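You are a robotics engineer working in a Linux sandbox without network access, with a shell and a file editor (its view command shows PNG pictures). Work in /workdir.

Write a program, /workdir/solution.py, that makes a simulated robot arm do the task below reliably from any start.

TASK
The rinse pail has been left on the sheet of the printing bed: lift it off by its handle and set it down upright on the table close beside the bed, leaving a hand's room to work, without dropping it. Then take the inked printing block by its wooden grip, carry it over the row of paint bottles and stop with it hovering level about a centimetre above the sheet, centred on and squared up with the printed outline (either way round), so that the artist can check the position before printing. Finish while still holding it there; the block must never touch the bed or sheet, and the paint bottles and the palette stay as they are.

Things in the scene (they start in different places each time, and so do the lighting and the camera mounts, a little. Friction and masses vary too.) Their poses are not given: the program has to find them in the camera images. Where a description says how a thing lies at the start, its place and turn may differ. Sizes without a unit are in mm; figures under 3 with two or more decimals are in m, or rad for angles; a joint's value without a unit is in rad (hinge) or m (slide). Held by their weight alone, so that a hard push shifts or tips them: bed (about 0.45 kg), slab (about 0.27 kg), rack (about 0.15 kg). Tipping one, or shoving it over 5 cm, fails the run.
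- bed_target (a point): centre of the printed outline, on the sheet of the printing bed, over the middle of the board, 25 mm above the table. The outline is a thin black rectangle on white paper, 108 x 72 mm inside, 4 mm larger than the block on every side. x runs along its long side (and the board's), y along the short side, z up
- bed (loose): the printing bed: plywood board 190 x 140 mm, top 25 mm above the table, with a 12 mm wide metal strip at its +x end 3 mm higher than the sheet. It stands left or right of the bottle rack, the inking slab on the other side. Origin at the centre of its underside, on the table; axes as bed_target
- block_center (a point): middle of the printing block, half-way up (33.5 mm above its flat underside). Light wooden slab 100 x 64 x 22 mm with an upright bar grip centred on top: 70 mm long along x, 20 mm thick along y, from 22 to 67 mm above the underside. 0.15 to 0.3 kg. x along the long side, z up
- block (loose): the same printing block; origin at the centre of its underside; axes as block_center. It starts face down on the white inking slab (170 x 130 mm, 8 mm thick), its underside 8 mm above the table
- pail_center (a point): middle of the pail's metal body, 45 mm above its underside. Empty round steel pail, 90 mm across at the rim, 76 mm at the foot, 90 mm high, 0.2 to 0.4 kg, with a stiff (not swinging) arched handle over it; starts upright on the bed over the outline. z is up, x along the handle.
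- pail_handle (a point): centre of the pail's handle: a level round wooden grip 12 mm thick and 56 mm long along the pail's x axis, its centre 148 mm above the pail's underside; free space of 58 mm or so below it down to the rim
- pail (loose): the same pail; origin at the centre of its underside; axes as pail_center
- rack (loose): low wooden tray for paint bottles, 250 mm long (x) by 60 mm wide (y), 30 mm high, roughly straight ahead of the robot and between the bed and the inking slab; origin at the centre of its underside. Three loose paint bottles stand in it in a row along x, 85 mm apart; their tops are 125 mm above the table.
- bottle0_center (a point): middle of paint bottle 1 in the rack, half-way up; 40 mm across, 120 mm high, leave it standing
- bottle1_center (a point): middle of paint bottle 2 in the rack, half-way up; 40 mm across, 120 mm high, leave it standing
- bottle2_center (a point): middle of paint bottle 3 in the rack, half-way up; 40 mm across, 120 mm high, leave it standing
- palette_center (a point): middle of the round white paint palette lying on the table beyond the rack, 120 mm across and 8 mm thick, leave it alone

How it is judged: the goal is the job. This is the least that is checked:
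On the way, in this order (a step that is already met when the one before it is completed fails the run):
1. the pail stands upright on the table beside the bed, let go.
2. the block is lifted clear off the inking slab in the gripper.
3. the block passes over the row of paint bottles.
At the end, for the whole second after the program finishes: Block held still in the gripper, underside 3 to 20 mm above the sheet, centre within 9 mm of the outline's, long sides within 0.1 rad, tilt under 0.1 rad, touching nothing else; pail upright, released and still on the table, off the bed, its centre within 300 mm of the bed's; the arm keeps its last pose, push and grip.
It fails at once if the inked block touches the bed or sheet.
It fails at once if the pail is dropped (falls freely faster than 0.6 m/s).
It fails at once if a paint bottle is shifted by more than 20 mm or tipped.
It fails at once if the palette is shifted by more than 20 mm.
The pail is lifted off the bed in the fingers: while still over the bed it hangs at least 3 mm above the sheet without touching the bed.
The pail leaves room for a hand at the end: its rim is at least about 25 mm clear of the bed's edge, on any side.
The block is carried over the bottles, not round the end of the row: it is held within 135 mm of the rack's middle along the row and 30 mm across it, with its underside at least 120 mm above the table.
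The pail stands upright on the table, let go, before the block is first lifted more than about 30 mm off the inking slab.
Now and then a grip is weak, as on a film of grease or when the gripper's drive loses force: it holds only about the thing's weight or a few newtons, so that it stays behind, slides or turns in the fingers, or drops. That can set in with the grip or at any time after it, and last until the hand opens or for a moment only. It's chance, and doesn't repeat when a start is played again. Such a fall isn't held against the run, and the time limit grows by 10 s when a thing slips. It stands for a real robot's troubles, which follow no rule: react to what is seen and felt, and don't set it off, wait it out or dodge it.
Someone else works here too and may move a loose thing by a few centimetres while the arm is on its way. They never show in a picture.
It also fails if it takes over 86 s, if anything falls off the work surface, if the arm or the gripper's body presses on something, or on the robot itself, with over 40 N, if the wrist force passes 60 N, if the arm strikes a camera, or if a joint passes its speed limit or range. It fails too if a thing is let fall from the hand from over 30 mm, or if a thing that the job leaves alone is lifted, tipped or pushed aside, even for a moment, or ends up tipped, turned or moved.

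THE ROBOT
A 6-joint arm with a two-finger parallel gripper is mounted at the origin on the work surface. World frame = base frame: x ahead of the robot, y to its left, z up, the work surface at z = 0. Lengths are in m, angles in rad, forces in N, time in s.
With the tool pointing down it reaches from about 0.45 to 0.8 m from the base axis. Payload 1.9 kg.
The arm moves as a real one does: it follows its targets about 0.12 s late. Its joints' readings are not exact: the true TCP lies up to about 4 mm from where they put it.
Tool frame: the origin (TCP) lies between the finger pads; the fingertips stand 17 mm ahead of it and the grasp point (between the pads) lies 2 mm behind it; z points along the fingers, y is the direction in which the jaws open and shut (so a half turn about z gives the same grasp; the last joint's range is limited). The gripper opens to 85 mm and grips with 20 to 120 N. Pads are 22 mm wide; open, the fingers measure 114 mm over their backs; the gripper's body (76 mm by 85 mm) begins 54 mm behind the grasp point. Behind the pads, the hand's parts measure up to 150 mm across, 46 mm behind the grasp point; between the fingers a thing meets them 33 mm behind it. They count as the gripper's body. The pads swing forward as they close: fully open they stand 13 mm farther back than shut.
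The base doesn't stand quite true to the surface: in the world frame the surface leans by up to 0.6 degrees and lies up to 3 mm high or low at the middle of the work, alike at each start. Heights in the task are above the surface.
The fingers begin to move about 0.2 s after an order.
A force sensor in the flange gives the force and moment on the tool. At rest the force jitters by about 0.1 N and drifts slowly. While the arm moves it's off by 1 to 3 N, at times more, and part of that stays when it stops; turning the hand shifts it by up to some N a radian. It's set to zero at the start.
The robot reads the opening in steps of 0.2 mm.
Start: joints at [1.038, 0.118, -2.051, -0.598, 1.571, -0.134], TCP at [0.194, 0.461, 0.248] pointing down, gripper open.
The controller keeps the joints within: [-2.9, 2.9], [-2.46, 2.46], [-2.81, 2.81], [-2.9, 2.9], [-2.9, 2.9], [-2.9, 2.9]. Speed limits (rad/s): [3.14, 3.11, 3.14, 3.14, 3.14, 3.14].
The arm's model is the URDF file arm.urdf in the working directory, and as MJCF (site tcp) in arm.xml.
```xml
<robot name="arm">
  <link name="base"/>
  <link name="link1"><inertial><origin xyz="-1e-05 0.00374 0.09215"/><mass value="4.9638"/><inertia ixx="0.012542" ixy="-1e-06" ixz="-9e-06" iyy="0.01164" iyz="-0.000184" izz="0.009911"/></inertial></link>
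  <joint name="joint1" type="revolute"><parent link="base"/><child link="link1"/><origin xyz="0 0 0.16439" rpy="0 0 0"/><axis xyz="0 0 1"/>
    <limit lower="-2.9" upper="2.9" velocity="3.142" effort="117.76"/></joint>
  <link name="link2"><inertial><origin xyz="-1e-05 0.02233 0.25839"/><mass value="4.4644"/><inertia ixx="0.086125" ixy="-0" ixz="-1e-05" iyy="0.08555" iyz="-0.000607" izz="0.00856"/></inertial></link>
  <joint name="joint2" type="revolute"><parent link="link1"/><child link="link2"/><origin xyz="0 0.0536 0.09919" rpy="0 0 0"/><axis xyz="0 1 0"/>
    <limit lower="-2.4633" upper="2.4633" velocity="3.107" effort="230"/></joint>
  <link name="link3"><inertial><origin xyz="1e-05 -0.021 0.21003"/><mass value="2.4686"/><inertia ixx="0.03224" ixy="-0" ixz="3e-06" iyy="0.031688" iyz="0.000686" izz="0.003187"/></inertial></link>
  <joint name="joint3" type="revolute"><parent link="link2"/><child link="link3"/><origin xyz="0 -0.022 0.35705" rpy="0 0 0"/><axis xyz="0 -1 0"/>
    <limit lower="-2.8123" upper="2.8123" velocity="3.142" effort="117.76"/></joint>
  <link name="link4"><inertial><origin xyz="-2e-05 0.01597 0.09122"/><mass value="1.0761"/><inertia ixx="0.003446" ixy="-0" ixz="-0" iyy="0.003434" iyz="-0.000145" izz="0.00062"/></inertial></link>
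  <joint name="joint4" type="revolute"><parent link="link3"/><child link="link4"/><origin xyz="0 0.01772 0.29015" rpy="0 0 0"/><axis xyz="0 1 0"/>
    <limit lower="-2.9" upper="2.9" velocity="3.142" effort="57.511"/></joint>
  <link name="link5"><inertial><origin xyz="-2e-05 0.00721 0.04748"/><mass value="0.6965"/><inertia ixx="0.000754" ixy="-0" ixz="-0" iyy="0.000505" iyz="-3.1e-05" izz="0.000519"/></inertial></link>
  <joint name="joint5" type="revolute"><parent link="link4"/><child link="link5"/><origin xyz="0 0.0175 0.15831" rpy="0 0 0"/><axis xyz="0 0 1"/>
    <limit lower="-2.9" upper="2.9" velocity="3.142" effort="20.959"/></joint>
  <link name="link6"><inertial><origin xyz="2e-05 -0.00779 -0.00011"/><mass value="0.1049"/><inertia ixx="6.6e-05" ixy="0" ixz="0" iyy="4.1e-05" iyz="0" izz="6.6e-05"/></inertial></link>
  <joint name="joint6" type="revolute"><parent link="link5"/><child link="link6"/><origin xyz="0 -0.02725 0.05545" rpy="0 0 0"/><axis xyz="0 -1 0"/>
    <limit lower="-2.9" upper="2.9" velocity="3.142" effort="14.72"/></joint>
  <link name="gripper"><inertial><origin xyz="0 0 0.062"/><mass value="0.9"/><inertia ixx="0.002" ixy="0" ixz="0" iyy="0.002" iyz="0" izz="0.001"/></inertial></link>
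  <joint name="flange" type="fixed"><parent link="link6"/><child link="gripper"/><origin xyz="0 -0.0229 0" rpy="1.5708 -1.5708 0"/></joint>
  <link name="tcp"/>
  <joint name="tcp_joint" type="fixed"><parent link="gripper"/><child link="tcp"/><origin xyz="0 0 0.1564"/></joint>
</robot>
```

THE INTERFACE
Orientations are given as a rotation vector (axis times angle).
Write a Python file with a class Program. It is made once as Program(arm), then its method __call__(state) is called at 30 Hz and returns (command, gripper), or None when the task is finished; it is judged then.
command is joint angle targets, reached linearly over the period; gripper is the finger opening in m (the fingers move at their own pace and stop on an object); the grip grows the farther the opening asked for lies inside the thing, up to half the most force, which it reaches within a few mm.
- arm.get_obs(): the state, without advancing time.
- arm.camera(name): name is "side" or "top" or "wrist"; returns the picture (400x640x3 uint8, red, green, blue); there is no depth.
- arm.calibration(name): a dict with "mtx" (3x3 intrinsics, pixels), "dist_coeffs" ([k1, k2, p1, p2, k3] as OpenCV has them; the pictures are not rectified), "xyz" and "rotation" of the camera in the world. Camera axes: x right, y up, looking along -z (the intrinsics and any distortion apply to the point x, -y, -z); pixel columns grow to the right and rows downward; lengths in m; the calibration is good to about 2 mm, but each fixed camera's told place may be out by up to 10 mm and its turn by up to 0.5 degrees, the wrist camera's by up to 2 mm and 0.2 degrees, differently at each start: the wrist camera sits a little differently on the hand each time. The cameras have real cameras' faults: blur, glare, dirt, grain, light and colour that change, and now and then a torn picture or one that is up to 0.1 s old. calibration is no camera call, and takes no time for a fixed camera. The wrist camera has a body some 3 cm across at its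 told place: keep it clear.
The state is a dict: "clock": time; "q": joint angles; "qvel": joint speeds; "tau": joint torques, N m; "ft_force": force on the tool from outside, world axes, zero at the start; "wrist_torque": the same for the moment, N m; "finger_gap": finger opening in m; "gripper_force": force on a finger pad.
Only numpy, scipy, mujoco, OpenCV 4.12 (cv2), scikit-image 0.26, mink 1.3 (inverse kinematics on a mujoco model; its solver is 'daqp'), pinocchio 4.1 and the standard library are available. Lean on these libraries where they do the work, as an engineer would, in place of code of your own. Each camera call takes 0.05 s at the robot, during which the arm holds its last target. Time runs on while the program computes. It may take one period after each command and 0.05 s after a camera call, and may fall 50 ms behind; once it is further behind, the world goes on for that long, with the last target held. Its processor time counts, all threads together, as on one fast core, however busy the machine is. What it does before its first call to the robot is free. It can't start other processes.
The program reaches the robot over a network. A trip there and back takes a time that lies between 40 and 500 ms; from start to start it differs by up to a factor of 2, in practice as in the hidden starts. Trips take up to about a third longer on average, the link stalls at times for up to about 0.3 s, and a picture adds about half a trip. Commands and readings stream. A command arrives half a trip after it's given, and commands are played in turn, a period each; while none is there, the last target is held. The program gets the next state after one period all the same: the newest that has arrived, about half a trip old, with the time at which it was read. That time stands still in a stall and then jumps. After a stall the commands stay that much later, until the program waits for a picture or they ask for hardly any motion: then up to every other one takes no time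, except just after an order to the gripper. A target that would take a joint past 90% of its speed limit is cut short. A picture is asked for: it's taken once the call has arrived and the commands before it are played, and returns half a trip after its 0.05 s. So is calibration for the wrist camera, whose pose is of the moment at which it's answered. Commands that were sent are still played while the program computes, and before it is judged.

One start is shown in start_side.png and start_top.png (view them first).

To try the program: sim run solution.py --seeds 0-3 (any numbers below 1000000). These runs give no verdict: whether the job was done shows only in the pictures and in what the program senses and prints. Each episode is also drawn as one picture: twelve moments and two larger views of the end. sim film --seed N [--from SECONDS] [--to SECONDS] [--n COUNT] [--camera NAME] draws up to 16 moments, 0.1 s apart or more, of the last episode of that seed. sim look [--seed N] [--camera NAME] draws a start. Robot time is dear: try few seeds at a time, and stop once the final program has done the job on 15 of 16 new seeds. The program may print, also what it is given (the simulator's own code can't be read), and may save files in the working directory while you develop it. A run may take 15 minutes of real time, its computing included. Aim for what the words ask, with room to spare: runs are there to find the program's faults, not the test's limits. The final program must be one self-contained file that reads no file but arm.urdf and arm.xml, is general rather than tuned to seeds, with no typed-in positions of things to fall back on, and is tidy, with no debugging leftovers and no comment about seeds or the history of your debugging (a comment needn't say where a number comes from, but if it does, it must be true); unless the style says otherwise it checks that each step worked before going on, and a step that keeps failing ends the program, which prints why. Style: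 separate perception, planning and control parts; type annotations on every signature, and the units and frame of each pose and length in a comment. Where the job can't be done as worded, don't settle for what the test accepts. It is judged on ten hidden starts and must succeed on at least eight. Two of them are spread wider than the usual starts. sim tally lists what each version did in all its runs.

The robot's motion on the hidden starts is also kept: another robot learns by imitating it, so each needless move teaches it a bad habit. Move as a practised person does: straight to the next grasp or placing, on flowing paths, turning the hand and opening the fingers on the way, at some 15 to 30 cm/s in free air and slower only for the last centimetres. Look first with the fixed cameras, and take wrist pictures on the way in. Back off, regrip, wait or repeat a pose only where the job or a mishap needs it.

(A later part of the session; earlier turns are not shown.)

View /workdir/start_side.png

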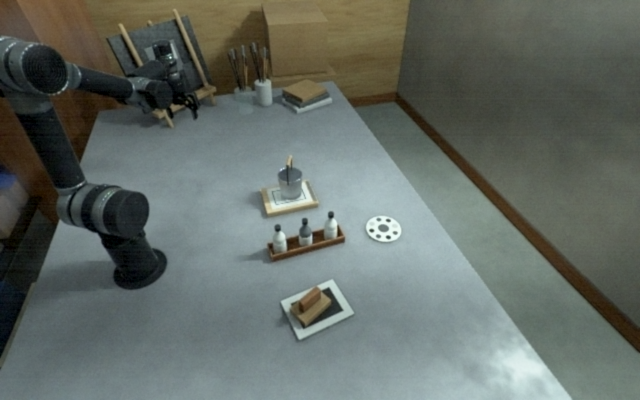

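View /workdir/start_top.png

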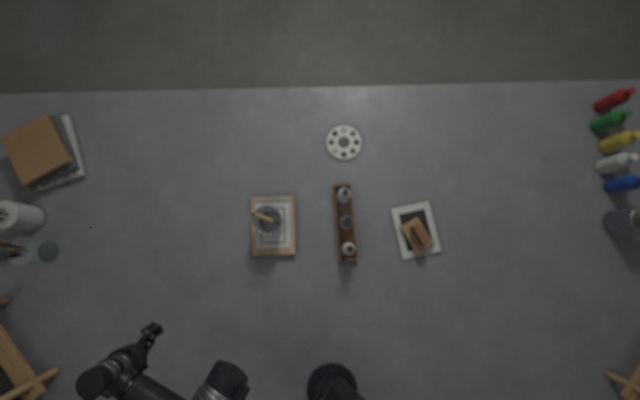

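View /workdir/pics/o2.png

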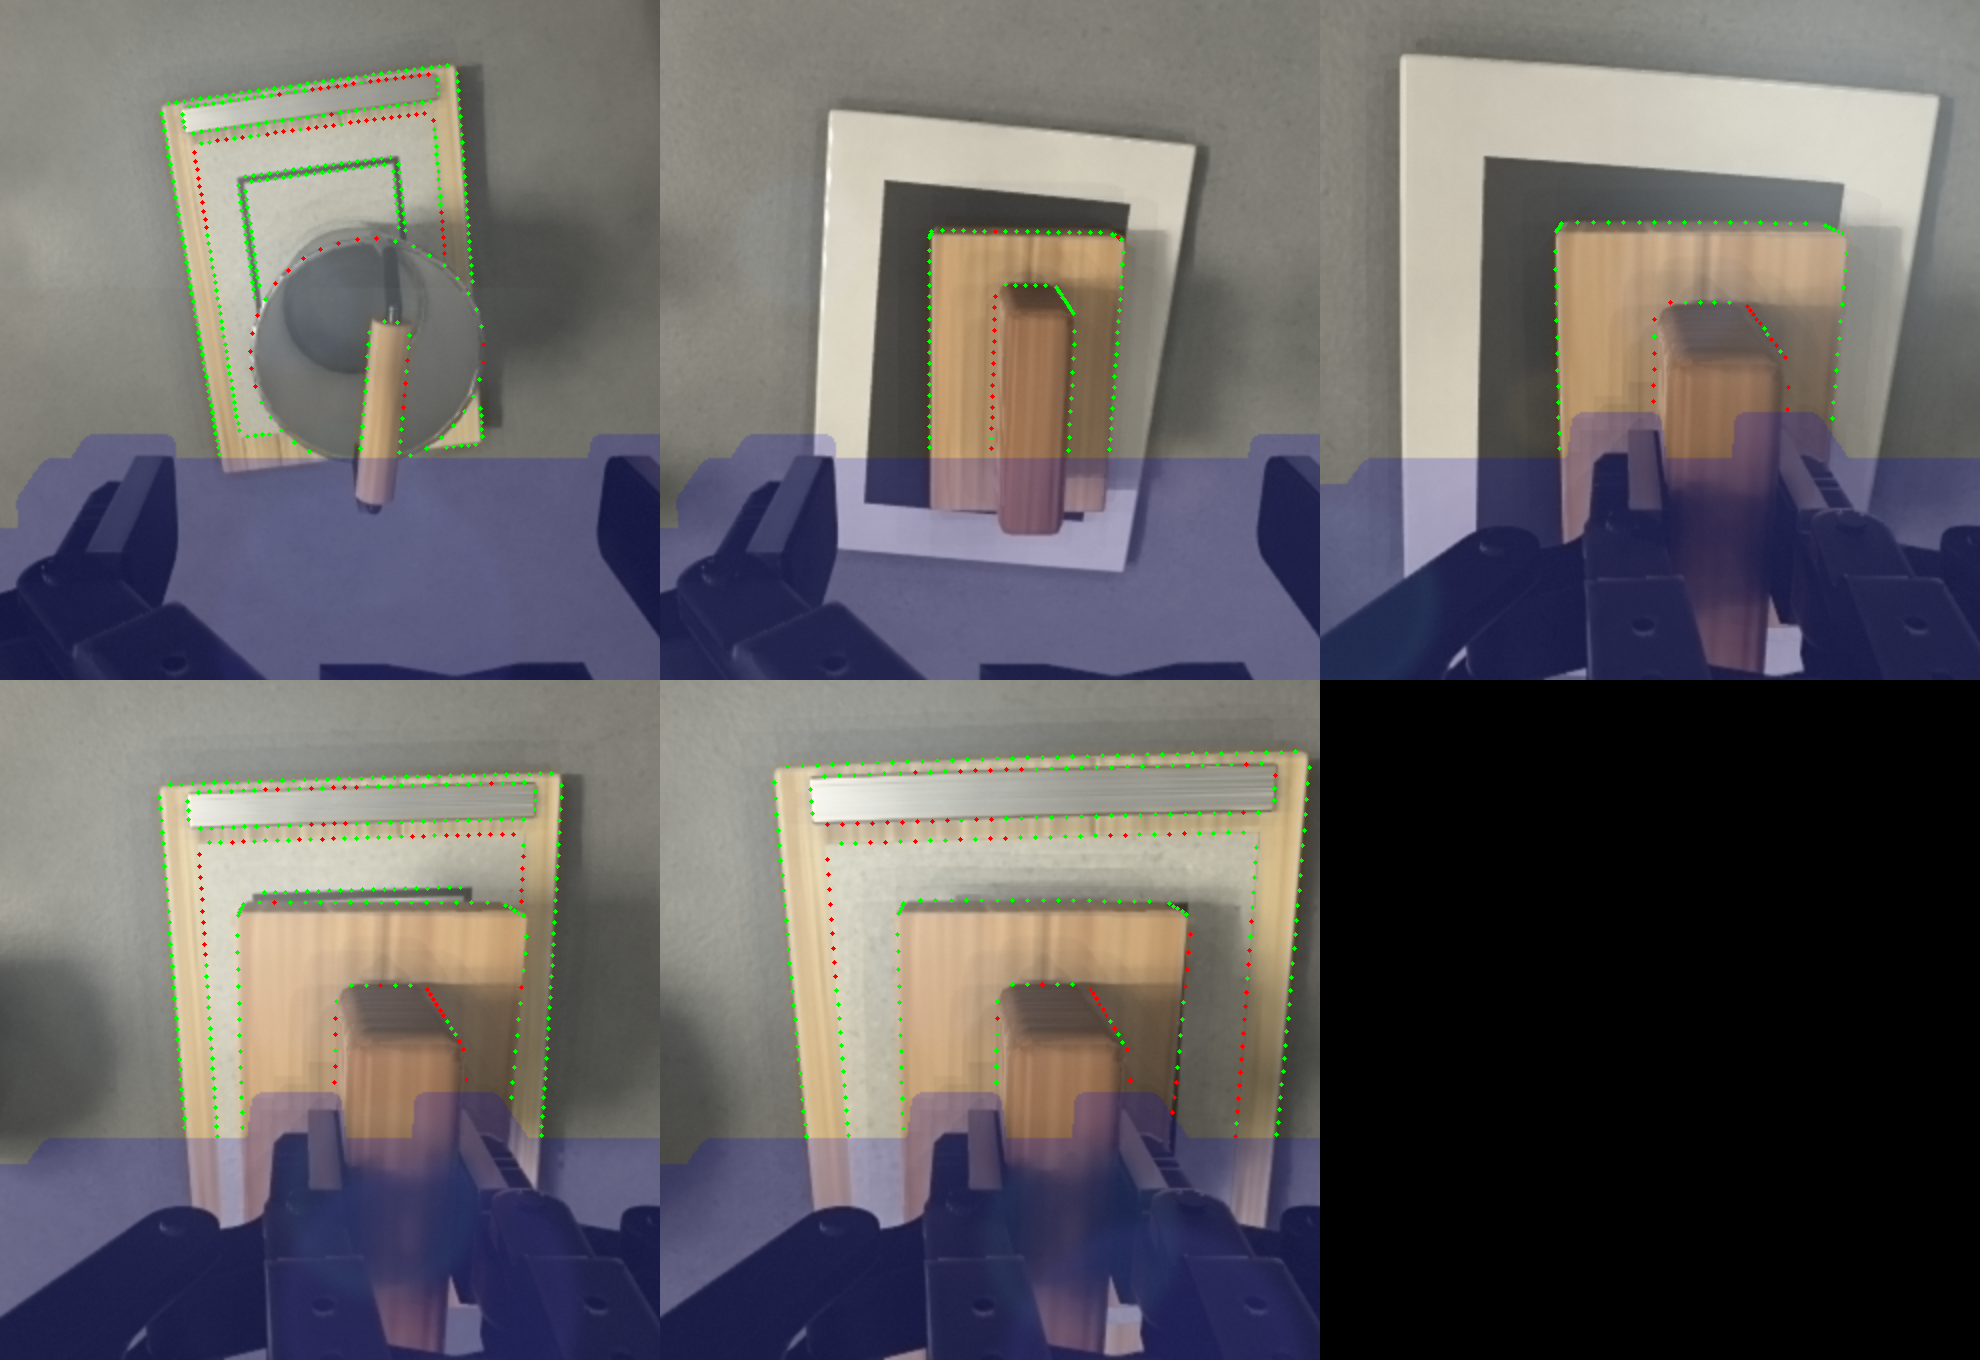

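```bash
cd /workdir; cat > dev/z.py <<'E'
import pickle,cv2,numpy as np
T=[]
for i in range(3):
    log,pics=pickle.load(open(f'data/p{i}.pkl','rb'))
    for t in('block held','bed'):
        p=[p for p in pics if p[0]==t][0]; T.append(cv2.resize(p[2][120:310,275:445,::-1],None,fx=3.8,fy=3.8,interpolation=cv2.INTER_CUBIC))
cv2.imwrite('pics/z.png',np.vstack([np.hstack(T[::2]),np.hstack(T[1::2])]))
E
python dev/z.py
```

View /workdir/pics/z.png

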